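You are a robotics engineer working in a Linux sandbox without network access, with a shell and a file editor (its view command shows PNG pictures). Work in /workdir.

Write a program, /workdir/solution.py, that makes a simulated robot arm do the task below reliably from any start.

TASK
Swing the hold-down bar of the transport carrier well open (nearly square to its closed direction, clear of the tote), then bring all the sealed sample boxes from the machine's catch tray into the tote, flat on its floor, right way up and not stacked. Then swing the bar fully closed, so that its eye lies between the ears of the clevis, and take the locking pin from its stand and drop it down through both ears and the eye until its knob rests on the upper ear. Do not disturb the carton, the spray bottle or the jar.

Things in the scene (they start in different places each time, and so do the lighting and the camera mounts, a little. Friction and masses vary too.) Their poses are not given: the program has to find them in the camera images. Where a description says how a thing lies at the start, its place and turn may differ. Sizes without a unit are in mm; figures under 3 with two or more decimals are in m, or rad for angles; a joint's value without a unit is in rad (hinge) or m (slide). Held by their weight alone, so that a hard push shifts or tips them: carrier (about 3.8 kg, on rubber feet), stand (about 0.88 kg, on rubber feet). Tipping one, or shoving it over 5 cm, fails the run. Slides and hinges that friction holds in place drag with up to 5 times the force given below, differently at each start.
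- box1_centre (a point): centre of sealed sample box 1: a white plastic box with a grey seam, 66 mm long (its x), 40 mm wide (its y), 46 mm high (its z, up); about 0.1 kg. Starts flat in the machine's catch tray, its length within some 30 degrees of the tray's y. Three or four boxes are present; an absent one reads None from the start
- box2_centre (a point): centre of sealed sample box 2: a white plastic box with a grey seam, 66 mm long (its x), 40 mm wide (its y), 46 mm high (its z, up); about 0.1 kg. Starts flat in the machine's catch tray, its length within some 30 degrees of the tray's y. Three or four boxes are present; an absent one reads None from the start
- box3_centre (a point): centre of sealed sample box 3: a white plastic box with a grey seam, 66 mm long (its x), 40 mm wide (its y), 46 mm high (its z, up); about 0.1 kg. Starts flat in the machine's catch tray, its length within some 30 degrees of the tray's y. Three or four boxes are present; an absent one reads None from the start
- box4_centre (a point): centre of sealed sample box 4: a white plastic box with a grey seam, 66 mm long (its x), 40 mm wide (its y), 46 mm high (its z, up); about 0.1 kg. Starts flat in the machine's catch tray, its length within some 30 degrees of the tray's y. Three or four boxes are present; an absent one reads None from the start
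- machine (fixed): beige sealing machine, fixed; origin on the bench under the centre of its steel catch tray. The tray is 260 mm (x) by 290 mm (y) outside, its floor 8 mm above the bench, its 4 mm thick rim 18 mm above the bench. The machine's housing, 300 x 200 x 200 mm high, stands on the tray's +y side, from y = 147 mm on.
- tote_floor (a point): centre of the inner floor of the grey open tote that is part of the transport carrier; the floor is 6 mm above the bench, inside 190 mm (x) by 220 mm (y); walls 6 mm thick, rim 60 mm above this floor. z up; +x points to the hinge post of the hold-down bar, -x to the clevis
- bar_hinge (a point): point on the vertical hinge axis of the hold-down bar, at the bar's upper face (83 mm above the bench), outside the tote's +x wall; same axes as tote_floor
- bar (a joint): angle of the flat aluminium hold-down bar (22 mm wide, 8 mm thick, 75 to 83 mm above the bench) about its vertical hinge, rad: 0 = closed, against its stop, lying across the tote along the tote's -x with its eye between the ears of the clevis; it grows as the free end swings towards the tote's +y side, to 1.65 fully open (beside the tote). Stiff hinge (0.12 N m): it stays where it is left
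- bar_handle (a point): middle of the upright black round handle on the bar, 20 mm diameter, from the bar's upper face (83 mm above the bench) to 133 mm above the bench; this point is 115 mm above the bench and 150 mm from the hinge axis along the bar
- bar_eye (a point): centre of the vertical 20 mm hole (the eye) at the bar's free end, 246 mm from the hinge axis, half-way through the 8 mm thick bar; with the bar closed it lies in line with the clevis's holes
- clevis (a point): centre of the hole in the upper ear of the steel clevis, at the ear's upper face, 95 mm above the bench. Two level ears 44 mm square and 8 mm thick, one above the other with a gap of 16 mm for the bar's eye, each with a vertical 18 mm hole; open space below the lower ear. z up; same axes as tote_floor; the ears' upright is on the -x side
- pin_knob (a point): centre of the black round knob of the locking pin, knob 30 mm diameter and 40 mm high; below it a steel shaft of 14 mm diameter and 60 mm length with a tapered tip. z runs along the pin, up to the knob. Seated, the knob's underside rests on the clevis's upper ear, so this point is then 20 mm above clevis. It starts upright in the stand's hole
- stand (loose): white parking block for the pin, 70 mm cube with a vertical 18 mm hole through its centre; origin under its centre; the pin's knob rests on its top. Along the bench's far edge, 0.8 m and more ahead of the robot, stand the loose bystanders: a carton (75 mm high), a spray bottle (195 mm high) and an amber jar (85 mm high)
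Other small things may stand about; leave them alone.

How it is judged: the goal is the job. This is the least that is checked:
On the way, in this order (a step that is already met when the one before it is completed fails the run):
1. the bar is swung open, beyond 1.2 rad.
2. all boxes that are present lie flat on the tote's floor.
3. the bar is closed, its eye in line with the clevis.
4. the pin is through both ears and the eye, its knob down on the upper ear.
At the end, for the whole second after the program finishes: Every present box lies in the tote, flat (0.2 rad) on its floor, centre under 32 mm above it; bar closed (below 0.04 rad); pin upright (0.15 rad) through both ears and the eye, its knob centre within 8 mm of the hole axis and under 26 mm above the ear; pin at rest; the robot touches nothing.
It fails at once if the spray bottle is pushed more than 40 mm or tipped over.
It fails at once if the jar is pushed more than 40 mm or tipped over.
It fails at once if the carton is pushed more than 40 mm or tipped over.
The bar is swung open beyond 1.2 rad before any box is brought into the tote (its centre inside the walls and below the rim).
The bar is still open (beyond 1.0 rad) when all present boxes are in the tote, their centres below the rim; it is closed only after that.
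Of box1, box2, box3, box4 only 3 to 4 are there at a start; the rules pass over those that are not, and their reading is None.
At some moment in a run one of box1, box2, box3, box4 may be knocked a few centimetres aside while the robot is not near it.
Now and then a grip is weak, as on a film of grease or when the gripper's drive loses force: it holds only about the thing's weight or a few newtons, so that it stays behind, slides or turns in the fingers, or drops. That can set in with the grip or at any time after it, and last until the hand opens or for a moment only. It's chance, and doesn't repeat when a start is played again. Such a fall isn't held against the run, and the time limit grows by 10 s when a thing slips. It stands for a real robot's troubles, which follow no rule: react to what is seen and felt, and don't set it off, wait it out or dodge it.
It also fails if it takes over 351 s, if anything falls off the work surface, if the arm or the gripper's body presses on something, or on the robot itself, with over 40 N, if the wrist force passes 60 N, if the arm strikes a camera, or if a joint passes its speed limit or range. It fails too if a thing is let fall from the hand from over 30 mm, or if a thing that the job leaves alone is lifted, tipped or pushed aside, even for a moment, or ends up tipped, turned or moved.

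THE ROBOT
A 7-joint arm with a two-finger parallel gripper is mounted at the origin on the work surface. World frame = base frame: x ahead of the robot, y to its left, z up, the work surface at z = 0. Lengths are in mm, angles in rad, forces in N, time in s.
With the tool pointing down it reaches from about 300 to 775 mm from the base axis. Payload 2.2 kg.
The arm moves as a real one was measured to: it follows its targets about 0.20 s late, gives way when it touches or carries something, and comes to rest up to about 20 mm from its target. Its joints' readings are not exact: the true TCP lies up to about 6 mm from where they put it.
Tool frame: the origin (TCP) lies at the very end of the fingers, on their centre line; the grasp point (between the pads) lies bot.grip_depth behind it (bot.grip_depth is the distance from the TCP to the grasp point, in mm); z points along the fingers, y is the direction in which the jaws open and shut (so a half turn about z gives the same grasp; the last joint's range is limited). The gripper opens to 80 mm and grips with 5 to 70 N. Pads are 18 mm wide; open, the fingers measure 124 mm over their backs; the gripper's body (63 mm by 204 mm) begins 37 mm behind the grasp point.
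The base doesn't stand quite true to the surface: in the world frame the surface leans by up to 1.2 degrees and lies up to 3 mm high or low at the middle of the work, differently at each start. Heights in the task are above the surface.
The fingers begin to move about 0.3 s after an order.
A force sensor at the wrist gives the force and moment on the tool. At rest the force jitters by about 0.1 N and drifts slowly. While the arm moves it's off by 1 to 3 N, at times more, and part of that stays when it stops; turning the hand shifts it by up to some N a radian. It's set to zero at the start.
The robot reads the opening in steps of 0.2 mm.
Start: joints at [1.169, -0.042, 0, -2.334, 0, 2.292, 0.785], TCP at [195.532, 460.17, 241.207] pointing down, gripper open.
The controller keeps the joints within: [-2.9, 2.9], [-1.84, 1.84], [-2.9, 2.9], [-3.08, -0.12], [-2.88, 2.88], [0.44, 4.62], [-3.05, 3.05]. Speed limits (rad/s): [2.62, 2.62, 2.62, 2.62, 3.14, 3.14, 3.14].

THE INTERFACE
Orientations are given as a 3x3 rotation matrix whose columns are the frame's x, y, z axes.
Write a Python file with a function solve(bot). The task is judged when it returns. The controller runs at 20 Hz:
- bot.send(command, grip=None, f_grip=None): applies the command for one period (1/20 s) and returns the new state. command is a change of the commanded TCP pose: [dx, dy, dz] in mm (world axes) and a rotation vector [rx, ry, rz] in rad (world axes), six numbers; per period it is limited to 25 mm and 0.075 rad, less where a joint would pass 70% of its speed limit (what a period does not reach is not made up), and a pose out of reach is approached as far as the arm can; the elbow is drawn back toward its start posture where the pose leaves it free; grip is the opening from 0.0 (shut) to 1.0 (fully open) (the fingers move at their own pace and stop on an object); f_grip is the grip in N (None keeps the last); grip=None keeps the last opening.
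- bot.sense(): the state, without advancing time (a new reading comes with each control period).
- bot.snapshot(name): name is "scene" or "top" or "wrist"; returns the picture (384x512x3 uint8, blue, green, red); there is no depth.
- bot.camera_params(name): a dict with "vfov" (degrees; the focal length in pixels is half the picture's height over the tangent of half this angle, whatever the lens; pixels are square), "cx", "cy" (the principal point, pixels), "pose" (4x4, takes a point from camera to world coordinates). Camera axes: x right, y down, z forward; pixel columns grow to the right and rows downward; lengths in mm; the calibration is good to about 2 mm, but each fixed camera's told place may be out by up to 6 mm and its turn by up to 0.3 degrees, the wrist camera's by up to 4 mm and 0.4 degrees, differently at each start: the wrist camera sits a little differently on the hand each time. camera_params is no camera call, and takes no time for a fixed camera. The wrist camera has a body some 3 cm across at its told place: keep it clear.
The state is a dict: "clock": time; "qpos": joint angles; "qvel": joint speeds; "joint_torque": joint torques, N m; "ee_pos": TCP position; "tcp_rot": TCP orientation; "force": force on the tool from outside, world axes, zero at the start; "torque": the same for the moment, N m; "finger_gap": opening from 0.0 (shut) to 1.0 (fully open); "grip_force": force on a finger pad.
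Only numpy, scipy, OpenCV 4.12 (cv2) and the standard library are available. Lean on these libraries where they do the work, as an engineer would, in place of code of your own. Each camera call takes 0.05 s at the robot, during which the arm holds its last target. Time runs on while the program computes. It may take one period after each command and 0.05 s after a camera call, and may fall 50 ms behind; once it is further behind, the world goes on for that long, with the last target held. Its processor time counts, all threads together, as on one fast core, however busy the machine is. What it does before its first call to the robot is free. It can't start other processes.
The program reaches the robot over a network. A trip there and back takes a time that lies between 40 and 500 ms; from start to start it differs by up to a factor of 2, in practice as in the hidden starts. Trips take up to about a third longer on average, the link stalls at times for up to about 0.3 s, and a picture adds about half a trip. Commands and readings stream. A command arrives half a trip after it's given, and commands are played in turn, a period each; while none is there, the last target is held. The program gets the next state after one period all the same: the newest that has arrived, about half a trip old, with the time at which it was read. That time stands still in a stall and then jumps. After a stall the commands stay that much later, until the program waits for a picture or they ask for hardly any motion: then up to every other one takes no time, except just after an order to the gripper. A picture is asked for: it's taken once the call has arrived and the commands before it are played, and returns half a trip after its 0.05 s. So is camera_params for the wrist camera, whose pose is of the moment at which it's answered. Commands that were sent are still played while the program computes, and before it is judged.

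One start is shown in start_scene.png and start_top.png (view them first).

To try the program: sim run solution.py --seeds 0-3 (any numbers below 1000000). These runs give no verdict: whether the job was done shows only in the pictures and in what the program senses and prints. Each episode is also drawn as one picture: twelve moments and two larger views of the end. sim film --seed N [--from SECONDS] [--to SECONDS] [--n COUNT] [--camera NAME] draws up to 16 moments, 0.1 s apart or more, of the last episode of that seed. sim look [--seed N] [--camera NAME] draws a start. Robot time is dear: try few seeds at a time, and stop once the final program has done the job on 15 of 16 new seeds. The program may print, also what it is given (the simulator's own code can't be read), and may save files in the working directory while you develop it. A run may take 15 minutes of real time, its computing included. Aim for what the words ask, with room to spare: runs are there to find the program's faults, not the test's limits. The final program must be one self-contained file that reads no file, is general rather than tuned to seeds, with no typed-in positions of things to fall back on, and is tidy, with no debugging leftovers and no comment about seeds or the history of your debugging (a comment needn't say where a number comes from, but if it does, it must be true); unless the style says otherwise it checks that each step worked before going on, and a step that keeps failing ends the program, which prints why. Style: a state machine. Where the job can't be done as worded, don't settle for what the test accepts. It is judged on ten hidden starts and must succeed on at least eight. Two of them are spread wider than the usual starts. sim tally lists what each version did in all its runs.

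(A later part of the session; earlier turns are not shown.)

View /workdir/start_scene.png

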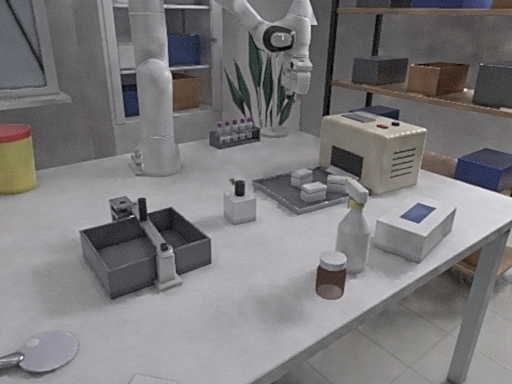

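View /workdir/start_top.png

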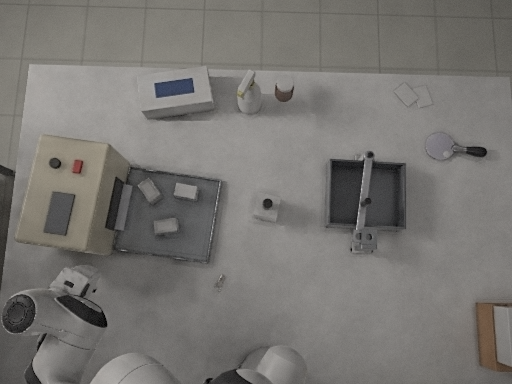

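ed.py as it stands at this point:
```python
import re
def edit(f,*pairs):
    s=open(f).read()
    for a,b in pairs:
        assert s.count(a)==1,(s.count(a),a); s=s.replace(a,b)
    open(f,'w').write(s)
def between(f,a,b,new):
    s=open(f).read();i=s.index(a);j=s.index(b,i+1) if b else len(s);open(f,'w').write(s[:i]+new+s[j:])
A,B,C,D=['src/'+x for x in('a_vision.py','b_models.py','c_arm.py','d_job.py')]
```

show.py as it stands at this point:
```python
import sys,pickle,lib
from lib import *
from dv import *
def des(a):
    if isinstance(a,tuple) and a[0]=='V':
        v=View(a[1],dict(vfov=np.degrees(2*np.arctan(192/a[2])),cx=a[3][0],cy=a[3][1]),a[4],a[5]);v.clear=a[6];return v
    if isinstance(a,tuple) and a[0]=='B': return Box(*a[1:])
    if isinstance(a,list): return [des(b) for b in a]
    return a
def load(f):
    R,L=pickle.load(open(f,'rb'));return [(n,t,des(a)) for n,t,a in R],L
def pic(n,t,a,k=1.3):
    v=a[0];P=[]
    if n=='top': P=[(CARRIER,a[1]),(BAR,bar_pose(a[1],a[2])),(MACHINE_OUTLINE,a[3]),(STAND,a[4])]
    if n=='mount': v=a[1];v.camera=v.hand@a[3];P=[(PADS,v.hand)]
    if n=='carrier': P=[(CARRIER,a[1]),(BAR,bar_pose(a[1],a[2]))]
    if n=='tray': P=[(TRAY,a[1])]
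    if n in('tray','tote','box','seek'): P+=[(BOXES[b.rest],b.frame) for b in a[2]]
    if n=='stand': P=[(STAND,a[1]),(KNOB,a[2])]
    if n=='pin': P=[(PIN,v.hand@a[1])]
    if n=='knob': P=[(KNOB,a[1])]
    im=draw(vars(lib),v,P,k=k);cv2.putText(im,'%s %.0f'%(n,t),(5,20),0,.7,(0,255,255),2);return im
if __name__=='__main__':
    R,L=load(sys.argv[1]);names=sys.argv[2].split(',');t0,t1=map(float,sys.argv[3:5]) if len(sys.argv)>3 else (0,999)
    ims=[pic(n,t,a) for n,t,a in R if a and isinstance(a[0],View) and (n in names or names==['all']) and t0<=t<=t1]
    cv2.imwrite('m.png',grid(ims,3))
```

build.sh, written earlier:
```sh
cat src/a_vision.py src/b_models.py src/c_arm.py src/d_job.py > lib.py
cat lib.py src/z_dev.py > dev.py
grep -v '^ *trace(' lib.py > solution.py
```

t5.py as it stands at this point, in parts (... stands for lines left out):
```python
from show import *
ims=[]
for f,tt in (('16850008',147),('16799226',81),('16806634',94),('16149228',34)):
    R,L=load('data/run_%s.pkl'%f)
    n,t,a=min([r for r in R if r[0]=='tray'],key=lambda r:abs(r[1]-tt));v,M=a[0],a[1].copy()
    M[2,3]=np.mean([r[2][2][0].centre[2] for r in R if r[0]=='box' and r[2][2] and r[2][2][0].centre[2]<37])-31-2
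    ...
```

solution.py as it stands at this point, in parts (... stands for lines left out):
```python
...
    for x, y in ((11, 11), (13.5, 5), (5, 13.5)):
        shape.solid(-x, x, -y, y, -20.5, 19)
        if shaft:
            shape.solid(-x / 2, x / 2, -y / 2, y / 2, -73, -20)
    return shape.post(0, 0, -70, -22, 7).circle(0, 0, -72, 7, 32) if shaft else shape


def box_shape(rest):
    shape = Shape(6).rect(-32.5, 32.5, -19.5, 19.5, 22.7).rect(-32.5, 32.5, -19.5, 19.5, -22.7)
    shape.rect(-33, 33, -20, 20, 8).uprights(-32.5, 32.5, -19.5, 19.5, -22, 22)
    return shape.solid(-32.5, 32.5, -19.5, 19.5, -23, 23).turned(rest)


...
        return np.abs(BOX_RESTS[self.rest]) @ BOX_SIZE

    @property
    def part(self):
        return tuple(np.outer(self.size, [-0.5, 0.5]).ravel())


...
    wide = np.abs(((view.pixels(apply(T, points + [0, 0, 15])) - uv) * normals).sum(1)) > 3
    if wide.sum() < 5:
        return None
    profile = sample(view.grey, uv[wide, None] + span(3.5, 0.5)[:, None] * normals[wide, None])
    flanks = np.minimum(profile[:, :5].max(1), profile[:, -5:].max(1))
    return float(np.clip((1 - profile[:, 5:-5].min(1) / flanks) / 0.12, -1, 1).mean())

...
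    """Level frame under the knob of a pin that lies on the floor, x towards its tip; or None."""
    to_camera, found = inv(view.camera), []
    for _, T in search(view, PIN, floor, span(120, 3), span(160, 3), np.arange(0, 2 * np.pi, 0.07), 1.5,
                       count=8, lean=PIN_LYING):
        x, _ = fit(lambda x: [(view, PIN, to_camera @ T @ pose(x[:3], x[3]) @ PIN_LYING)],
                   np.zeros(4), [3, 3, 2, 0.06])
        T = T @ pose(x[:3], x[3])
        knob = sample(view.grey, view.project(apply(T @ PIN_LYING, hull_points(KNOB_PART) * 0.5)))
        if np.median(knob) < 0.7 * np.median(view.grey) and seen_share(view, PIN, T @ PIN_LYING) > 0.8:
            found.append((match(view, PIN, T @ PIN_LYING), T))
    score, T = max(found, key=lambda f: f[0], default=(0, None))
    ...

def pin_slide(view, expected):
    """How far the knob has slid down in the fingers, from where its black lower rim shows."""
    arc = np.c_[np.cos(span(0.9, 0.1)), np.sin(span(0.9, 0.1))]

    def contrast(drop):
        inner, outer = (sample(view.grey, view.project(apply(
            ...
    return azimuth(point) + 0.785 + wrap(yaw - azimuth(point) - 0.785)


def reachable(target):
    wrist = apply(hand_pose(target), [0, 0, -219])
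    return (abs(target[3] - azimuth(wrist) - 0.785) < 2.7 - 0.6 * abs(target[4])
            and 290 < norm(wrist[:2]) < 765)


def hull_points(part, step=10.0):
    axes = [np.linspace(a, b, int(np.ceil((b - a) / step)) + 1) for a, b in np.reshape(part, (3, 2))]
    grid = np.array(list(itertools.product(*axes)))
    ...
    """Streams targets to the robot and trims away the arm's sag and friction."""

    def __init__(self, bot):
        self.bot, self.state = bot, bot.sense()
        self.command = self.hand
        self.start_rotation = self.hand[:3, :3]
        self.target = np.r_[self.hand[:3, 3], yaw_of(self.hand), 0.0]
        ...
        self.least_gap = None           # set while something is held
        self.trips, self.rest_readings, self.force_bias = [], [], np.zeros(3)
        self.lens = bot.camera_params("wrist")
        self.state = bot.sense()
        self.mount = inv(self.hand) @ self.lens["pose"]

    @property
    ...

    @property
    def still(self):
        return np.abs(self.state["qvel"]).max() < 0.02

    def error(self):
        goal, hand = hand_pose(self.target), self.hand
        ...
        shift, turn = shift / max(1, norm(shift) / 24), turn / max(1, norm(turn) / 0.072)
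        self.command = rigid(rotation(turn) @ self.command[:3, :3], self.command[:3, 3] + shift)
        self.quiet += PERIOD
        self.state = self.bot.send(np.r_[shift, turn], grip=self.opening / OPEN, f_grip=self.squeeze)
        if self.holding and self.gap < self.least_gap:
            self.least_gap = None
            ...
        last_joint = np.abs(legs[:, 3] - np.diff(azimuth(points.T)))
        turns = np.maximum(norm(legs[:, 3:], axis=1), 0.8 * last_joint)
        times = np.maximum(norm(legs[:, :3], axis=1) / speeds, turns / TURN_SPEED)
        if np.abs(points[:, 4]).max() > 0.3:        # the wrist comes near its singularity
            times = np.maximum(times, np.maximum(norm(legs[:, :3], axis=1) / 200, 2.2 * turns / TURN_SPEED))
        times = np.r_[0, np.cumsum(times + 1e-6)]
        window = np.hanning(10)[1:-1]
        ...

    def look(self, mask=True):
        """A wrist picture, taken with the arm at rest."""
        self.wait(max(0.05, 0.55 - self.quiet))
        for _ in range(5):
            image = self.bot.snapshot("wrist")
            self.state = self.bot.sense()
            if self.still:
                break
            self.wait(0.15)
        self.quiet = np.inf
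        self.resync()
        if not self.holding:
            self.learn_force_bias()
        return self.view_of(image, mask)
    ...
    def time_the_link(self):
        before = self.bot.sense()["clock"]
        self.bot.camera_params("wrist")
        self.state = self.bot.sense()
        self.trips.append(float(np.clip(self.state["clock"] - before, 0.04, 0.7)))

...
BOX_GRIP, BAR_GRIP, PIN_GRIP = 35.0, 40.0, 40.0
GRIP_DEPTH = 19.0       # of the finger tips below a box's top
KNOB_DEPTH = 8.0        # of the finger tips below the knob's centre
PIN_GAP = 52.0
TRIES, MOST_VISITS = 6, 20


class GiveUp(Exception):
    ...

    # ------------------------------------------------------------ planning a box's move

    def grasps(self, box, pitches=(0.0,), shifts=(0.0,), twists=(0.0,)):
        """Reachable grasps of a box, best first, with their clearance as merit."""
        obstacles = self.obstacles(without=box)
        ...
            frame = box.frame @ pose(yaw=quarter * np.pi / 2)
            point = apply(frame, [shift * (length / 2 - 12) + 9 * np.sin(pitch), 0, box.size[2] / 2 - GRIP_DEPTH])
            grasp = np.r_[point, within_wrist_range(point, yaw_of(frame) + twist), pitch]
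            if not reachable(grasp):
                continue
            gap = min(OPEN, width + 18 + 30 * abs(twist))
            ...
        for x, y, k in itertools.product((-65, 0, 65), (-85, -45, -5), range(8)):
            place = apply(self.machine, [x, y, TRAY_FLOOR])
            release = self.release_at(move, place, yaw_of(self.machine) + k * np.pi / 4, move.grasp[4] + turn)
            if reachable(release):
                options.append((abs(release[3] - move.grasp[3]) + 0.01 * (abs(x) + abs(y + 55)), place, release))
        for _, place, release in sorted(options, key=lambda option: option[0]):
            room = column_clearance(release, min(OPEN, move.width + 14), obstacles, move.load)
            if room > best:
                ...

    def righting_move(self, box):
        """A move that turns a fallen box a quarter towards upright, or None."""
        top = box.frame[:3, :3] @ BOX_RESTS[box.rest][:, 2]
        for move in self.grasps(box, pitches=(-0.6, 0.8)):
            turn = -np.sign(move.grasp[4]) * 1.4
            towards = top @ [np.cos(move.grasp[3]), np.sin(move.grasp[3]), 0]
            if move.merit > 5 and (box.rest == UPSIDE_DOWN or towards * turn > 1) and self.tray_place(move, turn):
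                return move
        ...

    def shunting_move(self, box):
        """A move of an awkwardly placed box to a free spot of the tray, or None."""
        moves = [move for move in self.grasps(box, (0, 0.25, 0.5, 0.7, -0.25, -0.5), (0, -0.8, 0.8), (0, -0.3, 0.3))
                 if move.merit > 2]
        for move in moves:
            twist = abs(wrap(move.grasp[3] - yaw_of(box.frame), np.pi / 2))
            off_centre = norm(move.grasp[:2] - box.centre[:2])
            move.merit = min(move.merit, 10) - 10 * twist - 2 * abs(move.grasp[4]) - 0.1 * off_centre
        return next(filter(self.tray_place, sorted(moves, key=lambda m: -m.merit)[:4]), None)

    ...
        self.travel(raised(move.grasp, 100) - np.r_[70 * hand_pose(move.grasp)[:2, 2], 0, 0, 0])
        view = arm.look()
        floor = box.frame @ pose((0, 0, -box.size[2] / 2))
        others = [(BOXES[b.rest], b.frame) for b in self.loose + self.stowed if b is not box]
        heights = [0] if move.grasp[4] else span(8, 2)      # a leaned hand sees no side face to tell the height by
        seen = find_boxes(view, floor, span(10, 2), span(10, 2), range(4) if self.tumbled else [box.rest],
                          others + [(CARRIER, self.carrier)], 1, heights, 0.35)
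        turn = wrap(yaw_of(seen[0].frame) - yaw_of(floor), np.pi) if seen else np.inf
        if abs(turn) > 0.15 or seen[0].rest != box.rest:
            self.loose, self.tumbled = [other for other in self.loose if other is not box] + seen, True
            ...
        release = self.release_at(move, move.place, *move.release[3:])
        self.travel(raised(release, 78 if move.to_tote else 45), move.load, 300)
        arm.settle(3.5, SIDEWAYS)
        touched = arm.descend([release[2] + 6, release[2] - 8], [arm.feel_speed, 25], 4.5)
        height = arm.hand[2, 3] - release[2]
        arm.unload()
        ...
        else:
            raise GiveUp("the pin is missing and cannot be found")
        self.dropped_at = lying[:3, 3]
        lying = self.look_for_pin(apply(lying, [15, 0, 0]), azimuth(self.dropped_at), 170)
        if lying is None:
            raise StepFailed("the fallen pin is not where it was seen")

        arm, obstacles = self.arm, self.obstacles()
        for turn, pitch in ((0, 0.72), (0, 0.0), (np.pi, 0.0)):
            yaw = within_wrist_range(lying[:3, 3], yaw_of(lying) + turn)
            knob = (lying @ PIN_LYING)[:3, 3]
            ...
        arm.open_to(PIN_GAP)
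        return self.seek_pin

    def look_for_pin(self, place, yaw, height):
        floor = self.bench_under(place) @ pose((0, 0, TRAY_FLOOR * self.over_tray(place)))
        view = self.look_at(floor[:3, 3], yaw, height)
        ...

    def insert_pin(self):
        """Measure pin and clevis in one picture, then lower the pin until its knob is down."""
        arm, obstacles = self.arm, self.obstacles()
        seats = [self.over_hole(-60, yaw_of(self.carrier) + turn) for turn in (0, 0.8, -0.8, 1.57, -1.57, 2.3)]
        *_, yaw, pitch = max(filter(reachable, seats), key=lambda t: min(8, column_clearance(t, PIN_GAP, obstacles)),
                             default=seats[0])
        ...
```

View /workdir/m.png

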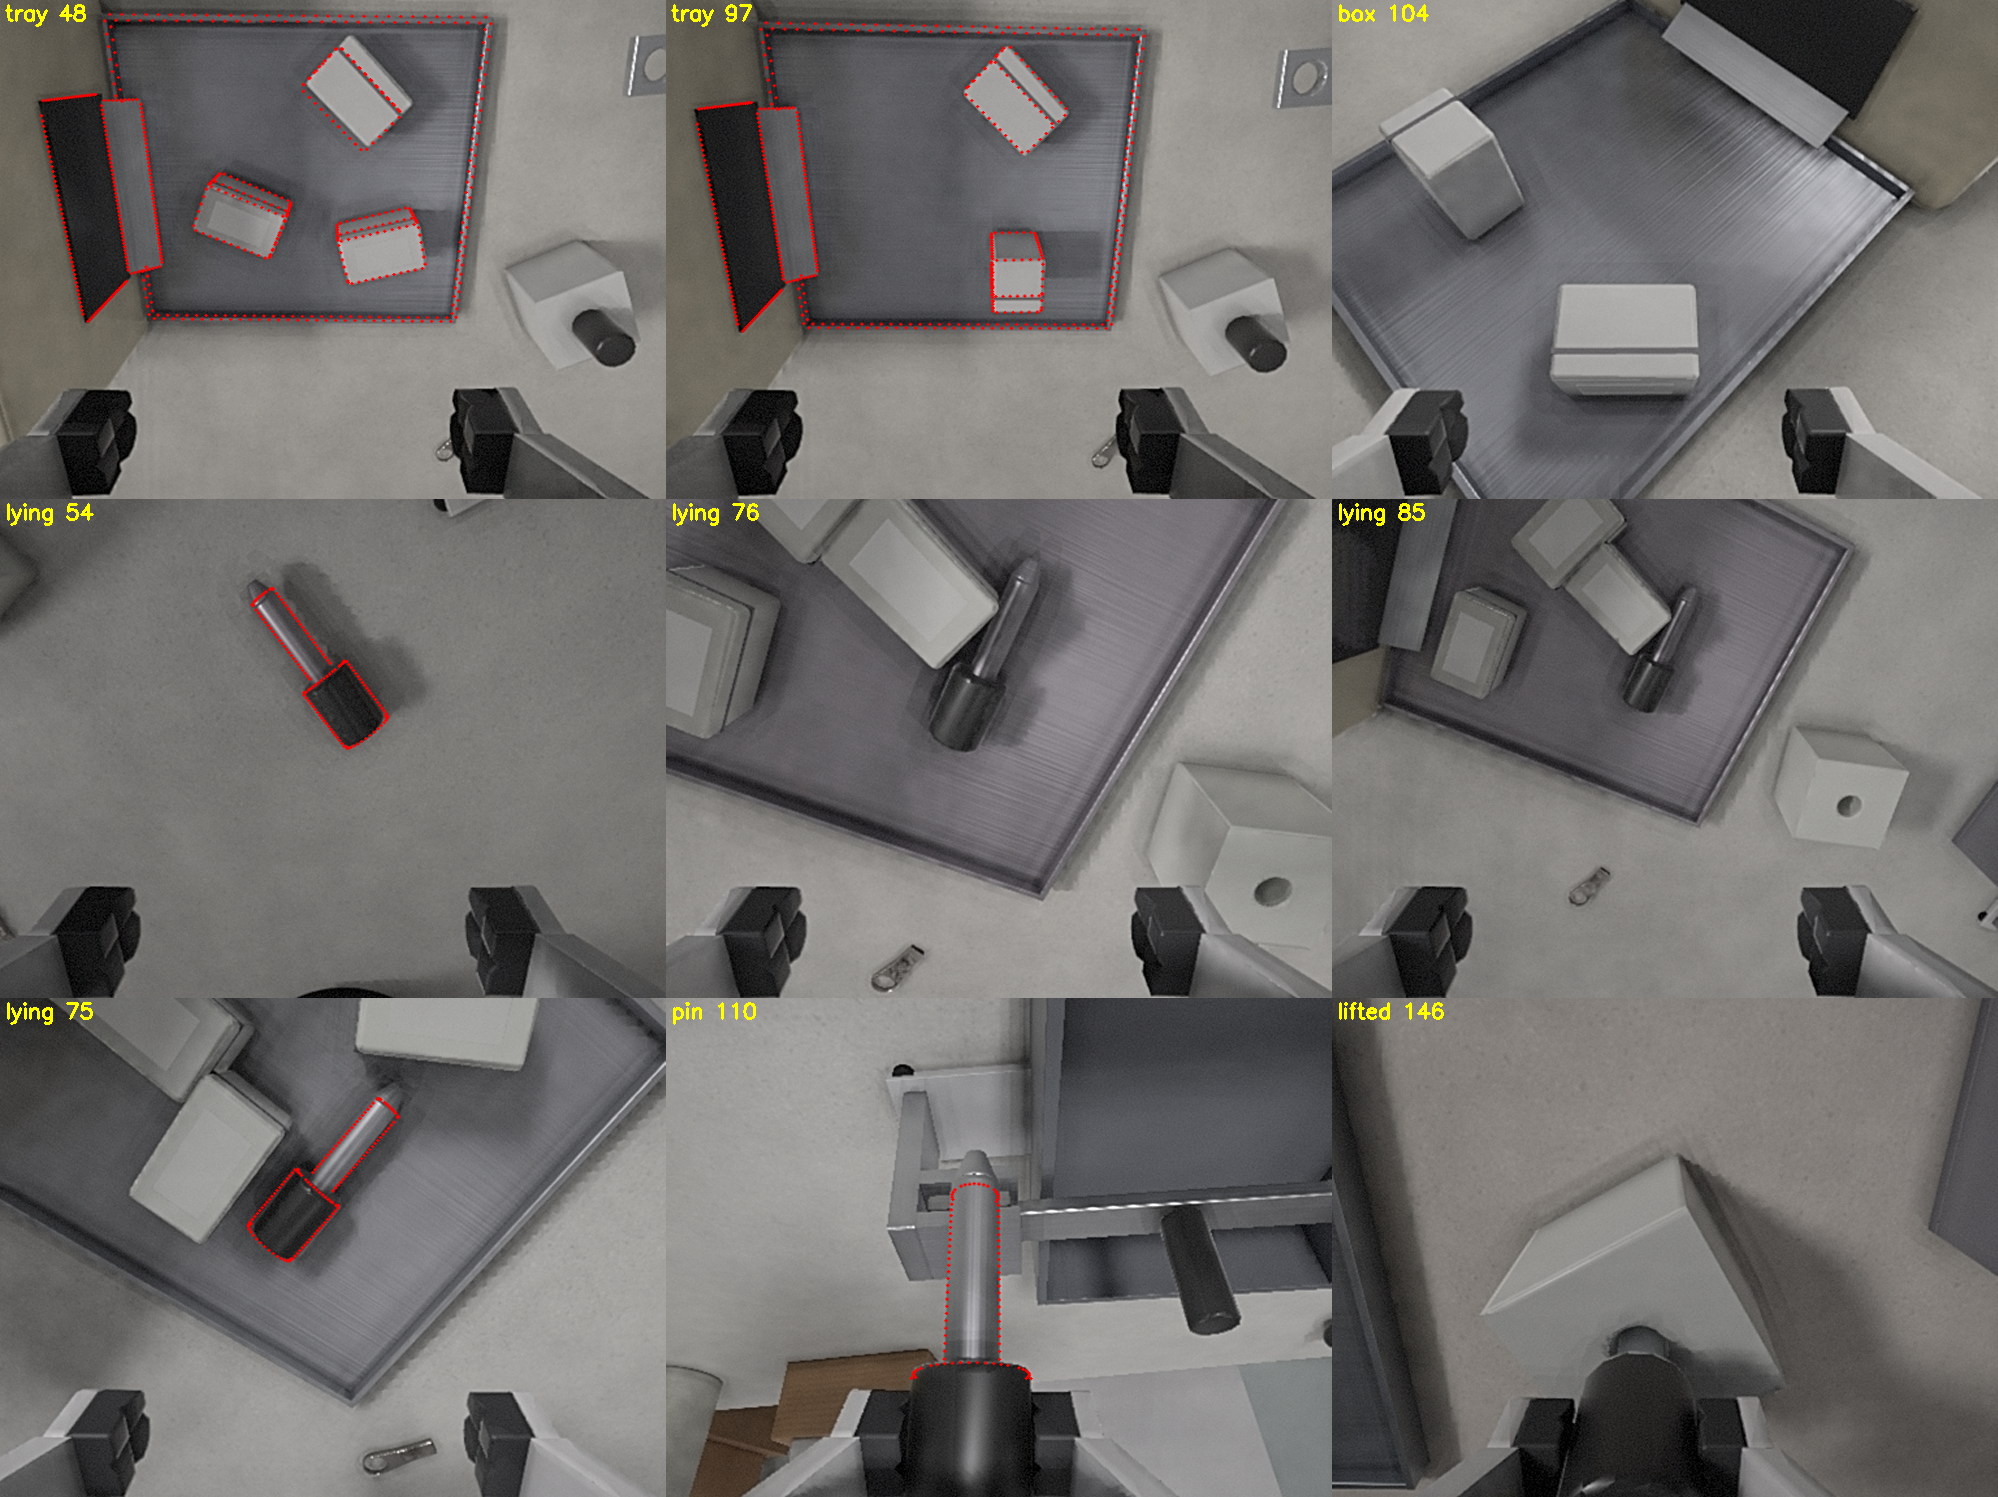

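```bash
cd /workdir; cat > e7.py <<'E'
from ed import *
edit(B,('''    shape.rect(-33, 33, -20, 20, 8).uprights(-32.5, 32.5, -19.5, 19.5, -22, 22)
''','''    shape.uprights(-32.5, 32.5, -19.5, 19.5, -22, 22)
    shape.step = 10
    shape.rect(-33, 33, -20, 20, 7).rect(-33, 33, -20, 20, 9)
'''),
("    profile = sample(view.grey, uv[wide, None] + span(3.5, 0.5)[:, None] * normals[wide, None])\n",
 "    across = span(3.5, 0.5) * max(1, 0.8 * view.focal / T[2, 3])\n    profile = sample(view.grey, uv[wide, None] + across[:, None] * normals[wide, None])\n"),
("    arc = np.c_[np.cos(span(0.9, 0.1)), np.sin(span(0.9, 0.1))]\n","    angles = np.outer([-1, 1], np.linspace(0.65, 1.05, 8)).ravel()\n    arc = np.c_[np.cos(angles), np.sin(angles)]\n"),
("post(0, 0, -70, -22, 7).circle(0, 0, -72, 7, 32)","post(0, 0, -70, -22, 7).circle(0, 0, -73, 7, 32)"),("y / 2, -73, -20)","y / 2, -74, -20)"))
between(B,"def reachable","def hull_points",'''def outward_lean(target):
    """How far the tool points away from the base; that leads the wrist into its singularity."""
    return target[4] * np.cos(target[3] - azimuth(target))


def reachable(target, lean=0.3):
    wrist = apply(hand_pose(target), [0, 0, -219])
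    return (abs(target[3] - azimuth(wrist) - 0.785) < 2.7 - 0.6 * abs(target[4])
            and 270 < norm(wrist[:2]) < 765 and outward_lean(target) < lean)


''')
edit(C,('''        return np.abs(self.state["qvel"]).max() < 0.02
''','''        """Whether the hand is at rest; the elbow may still be drifting."""
        now, before = self.state, self.earlier
        moved = norm(now["ee_pos"] - before["ee_pos"]) + 200 * norm(now["tcp_rot"] - before["tcp_rot"])
        return np.abs(now["qvel"]).max() < 0.02 or moved < 5 * (now["clock"] - before["clock"])

    def receive(self, state):
        if state["clock"] > self.state["clock"]:
            self.earlier = self.state
        self.state = state
'''),
("self.bot, self.state = bot, bot.sense()\n","self.bot = bot\n        self.state = self.earlier = bot.sense()\n"),
("        self.state = self.bot.send(np.r_[shift, turn], grip=self.opening / OPEN, f_grip=self.squeeze)","        self.receive(self.bot.send(np.r_[shift, turn], grip=self.opening / OPEN, f_grip=self.squeeze))"),
('''        self.wait(max(0.05, 0.55 - self.quiet))
        for _ in range(5):
            image = self.bot.snapshot("wrist")
            self.state = self.bot.sense()
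            if self.still:
                break
            self.wait(0.15)
        self.quiet = np.inf
        self.resync()
''','''        for _ in range(6):
            self.wait(max(0.1, 0.6 - self.quiet))
            image = self.bot.snapshot("wrist")
            self.receive(self.bot.sense())
            if self.still and not self.resync():
                break
        self.quiet = np.inf
'''),
("        self.state = self.bot.sense()\n        self.trips","        self.receive(self.bot.sense())\n        self.trips"),
("        self.state = bot.sense()\n        self.mount","        self.receive(bot.sense())\n        self.mount"),
("> 17\n","> 16\n"),
("        if np.abs(points[:, 4]).max() > 0.3:        # the wrist comes near its singularity\n            times = np.maximum(times, np.maximum(norm(legs[:, :3], axis=1) / 200, 2.2 * turns / TURN_SPEED))",
 "        if np.abs(points[:, 4]).max() > 0.3:        # a leaned hand needs faster joints\n            times = np.maximum(times, np.maximum(norm(legs[:, :3], axis=1) / 180, 2.2 * turns / TURN_SPEED))"))
edit(D,("twists=(0.0,)):","twists=(0.0,), lean=0.3):"),("if not reachable(grasp):","if not reachable(grasp, lean):"),
('''        moves = [move for move in self.grasps(box, (0, 0.25, 0.5, 0.7, -0.25, -0.5), (0, -0.8, 0.8), (0, -0.3, 0.3))
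                 if move.merit > 2]
''','''        moves = self.grasps(box, (0, 0.25, 0.45, 0.65, -0.25, -0.5), (0, -0.8, 0.8), (0, -0.3, 0.3), lean=0.65)
        moves = [move for move in moves if move.merit > 2]
'''),
("move.merit = min(move.merit, 10) - 10 * twist - 2 * abs(move.grasp[4]) - 0.1 * off_centre","lean = 2 * abs(move.grasp[4]) + 6 * max(0, outward_lean(move.grasp) - 0.15)\n            move.merit = min(move.merit, 10) - 10 * twist - lean - 0.1 * off_centre"),
('''            if reachable(release):
                options.append((abs(release[3] - move.grasp[3]) + 0.01 * (abs(x) + abs(y + 55)), place, release))
''','''            cost = abs(release[3] - move.grasp[3]) + 0.01 * (abs(x) + abs(y + 55))
            if move.box.rest != UPRIGHT and not turn:       # its top must face where the hand can come from
                top = pose(yaw=release[3] - move.grasp[3])[:3, :3] @ move.box.top
                cost += 10 * max(0, -top @ place / norm(place)) + 4 * max(0, top @ self.machine[:3, 1])
            if reachable(release, max(0.3, outward_lean(move.grasp) if not turn else 0)):
                options.append((cost, place, release))
'''),
("        top = box.frame[:3, :3] @ BOX_RESTS[box.rest][:, 2]\n",""),("towards = top @","towards = box.top @"),
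("release[2] - 8], [arm.feel_speed, 25]","release[2] - 11], [arm.feel_speed, 28]"),
('''        seen = find_boxes(view, floor, span(10, 2), span(10, 2), range(4) if self.tumbled else [box.rest],
                          others + [(CARRIER, self.carrier)], 1, heights, 0.35)
''','''        for rests, least in (([box.rest], 0.7), (range(4), 0.35)):
            seen = find_boxes(view, floor, span(10, 2), span(10, 2), rests, others, 1, heights, least)
            if seen:
                break
'''),
("        others = [(BOXES[b.rest], b.frame) for b in self.loose + self.stowed if b is not box]\n","        others = [(BOXES[b.rest], b.frame) for b in self.loose + self.stowed if b is not box]\n        others.append((CARRIER, self.carrier))\n"))
edit(B,('''    @property
    def part(self):''','''    @property
    def top(self):
        """The direction in which the box's top faces."""
        return self.frame[:3, :3] @ BOX_RESTS[self.rest][:, 2]

    @property
    def part(self):'''))
between(D,"        arm, obstacles = self.arm, self.obstacles()\n        for turn, pitch","    def look_for_pin",'''        grasp = self.pin_grasp(lying, 0, PIN_PITCH)
        if grasp is None:
            return self.shunt_pin(lying)
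        self.take_lying_pin(lying, grasp)
        return self.insert_pin

    def pin_grasp(self, lying, turn, pitch):
        """Hand target on the knob of a lying pin, or None if there is no room or reach for it."""
        yaw = within_wrist_range(lying[:3, 3], yaw_of(lying) + turn)
        grasp = np.r_[(lying @ PIN_LYING)[:3, 3] + 7 * hand_pose([0, 0, 0, yaw, pitch])[:3, 2], yaw, pitch]
        return grasp if reachable(grasp) and column_clearance(grasp, 46, self.obstacles()) > 3 else None

    def take_lying_pin(self, lying, grasp):
        self.arm.opening = 46.0
        self.travel(raised(grasp, 45))
        self.arm.lower_onto(grasp, 2.0)
        self.take_pin(lying @ PIN_LYING, 70)

    def shunt_pin(self, lying):
        """Move the lying pin into the emptied tray, turned so that the leaned hand can take it."""
        arm, place = self.arm, apply(self.machine, [0, -25, TRAY_FLOOR])
        for turn, heading in itertools.product((0, np.pi), (1.8, 2.3, -1.8, -2.3, 1.4)):
            goal = pose(place, azimuth(place) + heading)
            grasp, release = self.pin_grasp(lying, turn, 0), self.pin_grasp(goal, turn, 0)
            if all(target is not None for target in (grasp, release, self.pin_grasp(goal, 0, PIN_PITCH))):
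                break
        else:
            raise GiveUp("the fallen pin lies where the hand cannot get at it")
        self.take_lying_pin(lying, grasp)
        self.travel(raised(release, 40), apply(self.pin_in_hand, hull_points(SHAFT_PART)), 250)
        arm.descend([release[2] - 6], [30], 4)
        arm.unload()
        arm.open_to(PIN_GAP)
        self.dropped_at = place
        return self.seek_pin

''')
edit(D,("PIN_GAP = 52.0\n","PIN_GAP = 52.0\nPIN_PITCH = 0.72        # half of the turn that stands a fallen pin up\n"),
('''        lying = self.look_for_pin(apply(lying, [15, 0, 0]), azimuth(self.dropped_at), 170)
        if lying is None:
            raise StepFailed("the fallen pin is not where it was seen")
''','''        closer = self.look_for_pin(apply(lying, [15, 0, 0]), azimuth(self.dropped_at), 170)
        lying = lying if closer is None else closer
'''),("(0, 0.8, -0.8, 1.57, -1.57, 2.3)]","(0, 0.8, -0.8, 1.57, -1.57, 2.3, -2.3)]"))
edit(B,("count=8, lean","count=14, lean"),("< 0.7 * np.median(view.grey)","< 0.8 * np.median(view.grey)"))
E
python3 e7.py; sh build.sh; OMP_NUM_THREADS=1 python3 t7.py data/run_1[67][^9]*.pkl | grep -v GRIPS| cut -c1-900; cat > t8.py <<'E'
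from show import *
R,L=load('data/run_17976413.pkl')
for n,t,a in R:
    if n=='box' and t>100:
        fl=a[1].frame@pose((0,0,-a[1].size[2]/2));print([(b.rest,round(b.score,2)) for r in range(4) for b in find_boxes(a[0],fl,span(10,2),span(10,2),[r],(),1,[0],.1)])
    if n=='tray' and t<100: print([(b.rest,round(b.score,2)) for b in find_boxes(a[0],a[1]@pose((0,0,8)),span(108,3),span(120,3),range(4),count=8,least=.3)])
for f in('18195140','18214727'):
  R,L=load('data/run_%s.pkl'%f)
  for n,t,a in R:
    if n=='lying':
        p=a[0].on_plane(a[0].centre+[0,-40],0);l=find_lying_pin(a[0],pose((p[0],p[1],0 if p[1]>0 else -4)));print(t,None if l is None else (l[:3,3],round(match(a[0],PIN,l@PIN_LYING),2)))
E
python3 t8.py
```

```text
data/run_16149228.pkl [tray 34  z34 0.91 z34 0.86 z34 0.83] [box 36  z34 0.89] [tote 54 [1.62] z30 0.94] [tray 59  z34 0.87 z34 0.85] [box 64  z34 0.93] [tote 85 [1.62 1.61 0.66] z30 0.95 z29 0.89 z30 0.42] [tray 90  z34 0.82] [box 95  z38 0.87] [tote 115 [1.63 1.62 1.68 0.65] z30 0.94 z29 0.92 z29 0.92 z30 0.44] [knob 163 (array([0.58, 0.5 , 0.46, 0.4 , 0.36, 0.29, 0.26, 0.22]), 0.5985264477412127) ]
data/run_16799226.pkl [tray 25  z31 0.88 z31 0.87 z31 0.78] [box 27  z29 0.86] [tote 42 [1.65] z28 0.93] [tray 46  z31 0.80 z31 0.79] [box 53  z34 0.81] [tote 68 [1.66 1.68] z28 0.94 z26 0.88] [tray 73  z31 0.69] [box 78  z39 0.43] [tray 81  z31 0.85] [box 86  z39 0.83] [tray 97  z32 0.80] [box 99  z28 0.86] [tote 119 [1.65 1.67 1.68] z28 0.94 z26 0.88 z28 0.87] [tray 123  ]
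data/run_16806634.pkl [tray 29  z28 0.82 z28 0.75 z28 0.74] [box 31  z28 0.96] [tote 46 [1.63] z22 0.94] [tray 51  z28 0.77 z28 0.76 z28 0.36] [box 54  z28 0.95] [tote 69 [1.62 1.62] z22 0.94 z22 0.87] [tray 74  z28 0.74] [box 76  z36 0.85] [tray 94  z27 0.73] [box 99  z27 0.92] [tote 116 [1.65 1.64 1.64] z21 0.93 z21 0.90 z21 0.86] [tray 121  ] [knob 177 (array([0.67, 0.49, 0.46, 0.45, 0.4 , 0.32, 0.28, 0.28]), 0.6907406021439815) ]
data/run_16850008.pkl [tray 27  z25 0.92 z25 0.87 z25 0.80 z25 0.73] [box 29  z27 0.93] [tray 38  z27 0.93 z27 0.84 z27 0.79 z27 0.73] [box 43  z27 0.85] [tray 53  z26 0.90 z26 0.78 z26 0.76 z26 0.77] [box 57  z27 0.89] [tote 72 [1.46] z30 0.95] [tray 78  z26 0.91 z26 0.85 z26 0.82] [box 81  z27 0.94] [tote 96 [1.45 1.45] z30 0.96 z28 0.89] [tray 102  z26 0.90 z27 0.87] [box 108  z25 0.96] [tote 123 [1.45 1.49 1.45] z30 0.96 z31 0.91 z28 0.87] [tray 129  z26 0.80] [box 132  z26 0.81] [tray 147  z26 0.75] [box 150  z28 0.89] [tote 165 [1.45 1.49 1.45 1.47] z30 0.95 z31 0.94 z28 0.90 z29 0.89] [knob 210 (array([0.58, 0.47, 0.45, 0.42, 0.37, 0.32, 0.31, 0.31]), 0.6011308904352917) ]
data/run_17339859.pkl [tray 27  z33 0.90 z33 0.64 z33 0.68 z33 0.54 z33 0.40] [box 29  z31 0.77] [tote 44 [1.54] z31 0.92] [tray 49  z33 0.85 z33 0.64 z33 0.51 z33 0.41] [box 54  z33 0.65] [tray 56  z33 0.86 z33 0.61 z33 0.67] [box 60  z33 0.59] [tray 63  z33 0.86 z33 0.62 z33 0.58] [box 67  z33 0.57] [tray 70  z33 0.84 z33 0.63 z33 0.52] [box 74  z33 0.55] [tray 77  z33 0.86 z33 0.67 z33 0.51] [box 81  z33 0.53] [tray 84  z33 0.86 z33 0.64 z33 0.54] [box 88  z33 0.58]
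data/run_17472428.pkl [tray 26  z31 0.88 z31 0.86 z31 0.75] [box 28  z29 0.85] [tote 47 [1.65] z28 0.93] [tray 52  z32 0.83 z32 0.76] [box 59  z32 0.83] [tote 78 [1.65 1.68] z27 0.93 z26 0.87] [tray 82  z32 0.83] [box 89  z36 0.80] [tray 104  z31 0.86] [box 106  z31 0.87] [tote 122 [1.65 1.68 1.69 0.71] z28 0.95 z26 0.90 z27 0.86 z28 0.40] [tray 126  ] [lifted 153 -7 ] [knob 171 (array([0.54, 0.46, 0.47, 0.45, 0.36, 0.31, 0.26, 0.27]), 0.5526652615063111) ]
data/run_17493127.pkl [tray 25  z26 0.95 z26 0.85 z26 0.82 z26 0.81] [box 27  z28 0.96] [tote 43 [1.5] z34 0.93] [tray 47  z25 0.82 z25 0.79 z25 0.77] [box 50  z33 0.95] [tote 65 [1.5  1.53] z34 0.93 z32 0.88] [tray 69  z26 0.89 z26 0.84] [box 73  z34 0.95] [tote 93 [1.51 1.54 1.54] z34 0.95 z32 0.92 z31 0.88] [tray 97  z25 0.86] [box 104  z32 0.89] [tote 121 [1.52 1.55 1.4  1.55] z34 0.94 z32 0.93 z33 0.89 z31 0.87] [lifted 146 6 ] [lifted 158 7 ] [lifted 169 7 ] [lifted 180 7 ] [knob 197 (array([0.61, 0.48, 0.46, 0.45, 0.37, 0.31, 0.27, 0.28]), 0.6342180608008633) ]
data/run_17599411.pkl [tray 27  z34 0.90 z34 0.89 z34 0.89 z34 0.86] [box 29  z38 0.87] [tote 45 [1.54 0.58] z29 0.93 z30 0.48] [tray 50  z35 0.92 z35 0.91 z35 0.88] [box 52  z29 0.77] [tote 66 [1.53 1.57 0.58] z29 0.93 z27 0.89 z30 0.44] [tray 72  z35 0.91 z35 0.87] [box 74  z37 0.87] [tote 88 [1.54 1.58 1.58] z29 0.94 z27 0.94 z28 0.85] [tray 92  z35 0.90] [box 95  z37 0.87] [tray 112  z35 0.87] [box 114  z35 0.85] [tote 128 [1.54 1.58 1.59 1.54 0.61] z29 0.95 z27 0.95 z28 0.89 z29 0.82 z30 0.50] [tray 132  ] [lifted 159 -7 ] [knob 176 (array([0.54, 0.47, 0.43, 0.39, 0.36, 0.34, 0.31, 0.26]), 0.5483870941052226) ] [lifted 182 -3 ] [knob 244 (array([0.54, 0.46, 0.44, 0.43, 0.39, 0.35, 0.27, 0.28]), 0.5479335633303157) ] [lifted 250 -1 ]
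[(0, 0.97), (0, 0.9), (0, 0.84), (0, 0.38)]
[(0, 0.86), (0, 0.84), (0, 0.65)]
[(0, 0.83), (2, 0.74), (0, 0.57)]
[(1, 0.76), (0, 0.43)]
[(0, 0.32), (1, 0.56)]
[(0, 0.45)]
[(0, 0.44)]
[(0, 0.44)]
[(0, 0.44)]
[(0, 0.38), (3, 0.58)]
50.8 None
53.5833 (array([ 268.105, -166.245,  -11.258]), 0.59)
73.0417 (array([481.251, 145.193,  -0.777]), 0.48)
75.75 (array([480.078, 147.66 ,   0.342]), 0.5)
78.9417 (array([481.491, 145.309,   0.109]), 0.51)
81.85 (array([480.159, 147.65 ,   0.607]), 0.5)
85.025 (array([480.774, 145.052,  -0.916]), 0.48)
89.7333 (array([402.139, 335.51 ,  -1.969]), 0.45)
94.9417 (array([477.477, 127.267,  -3.895]), 0.59)
98.0917 (array([477.541, 148.112,  -1.148]), 0.47)
52.475 (array([ 299.933, -138.656,   -6.427]), 0.49)
55.55 (array([ 300.69 , -133.416,   -5.398]), 0.48)
71.85 (array([359.816, 303.365,   0.208]), 0.51)
74.6917 (array([359.735, 319.6  ,   0.101]), 0.59)
86.1333 (array([360.591, 298.209,   0.134]), 0.52)
90.475 (array([357.121, 318.123,  -3.684]), 0.57)
```

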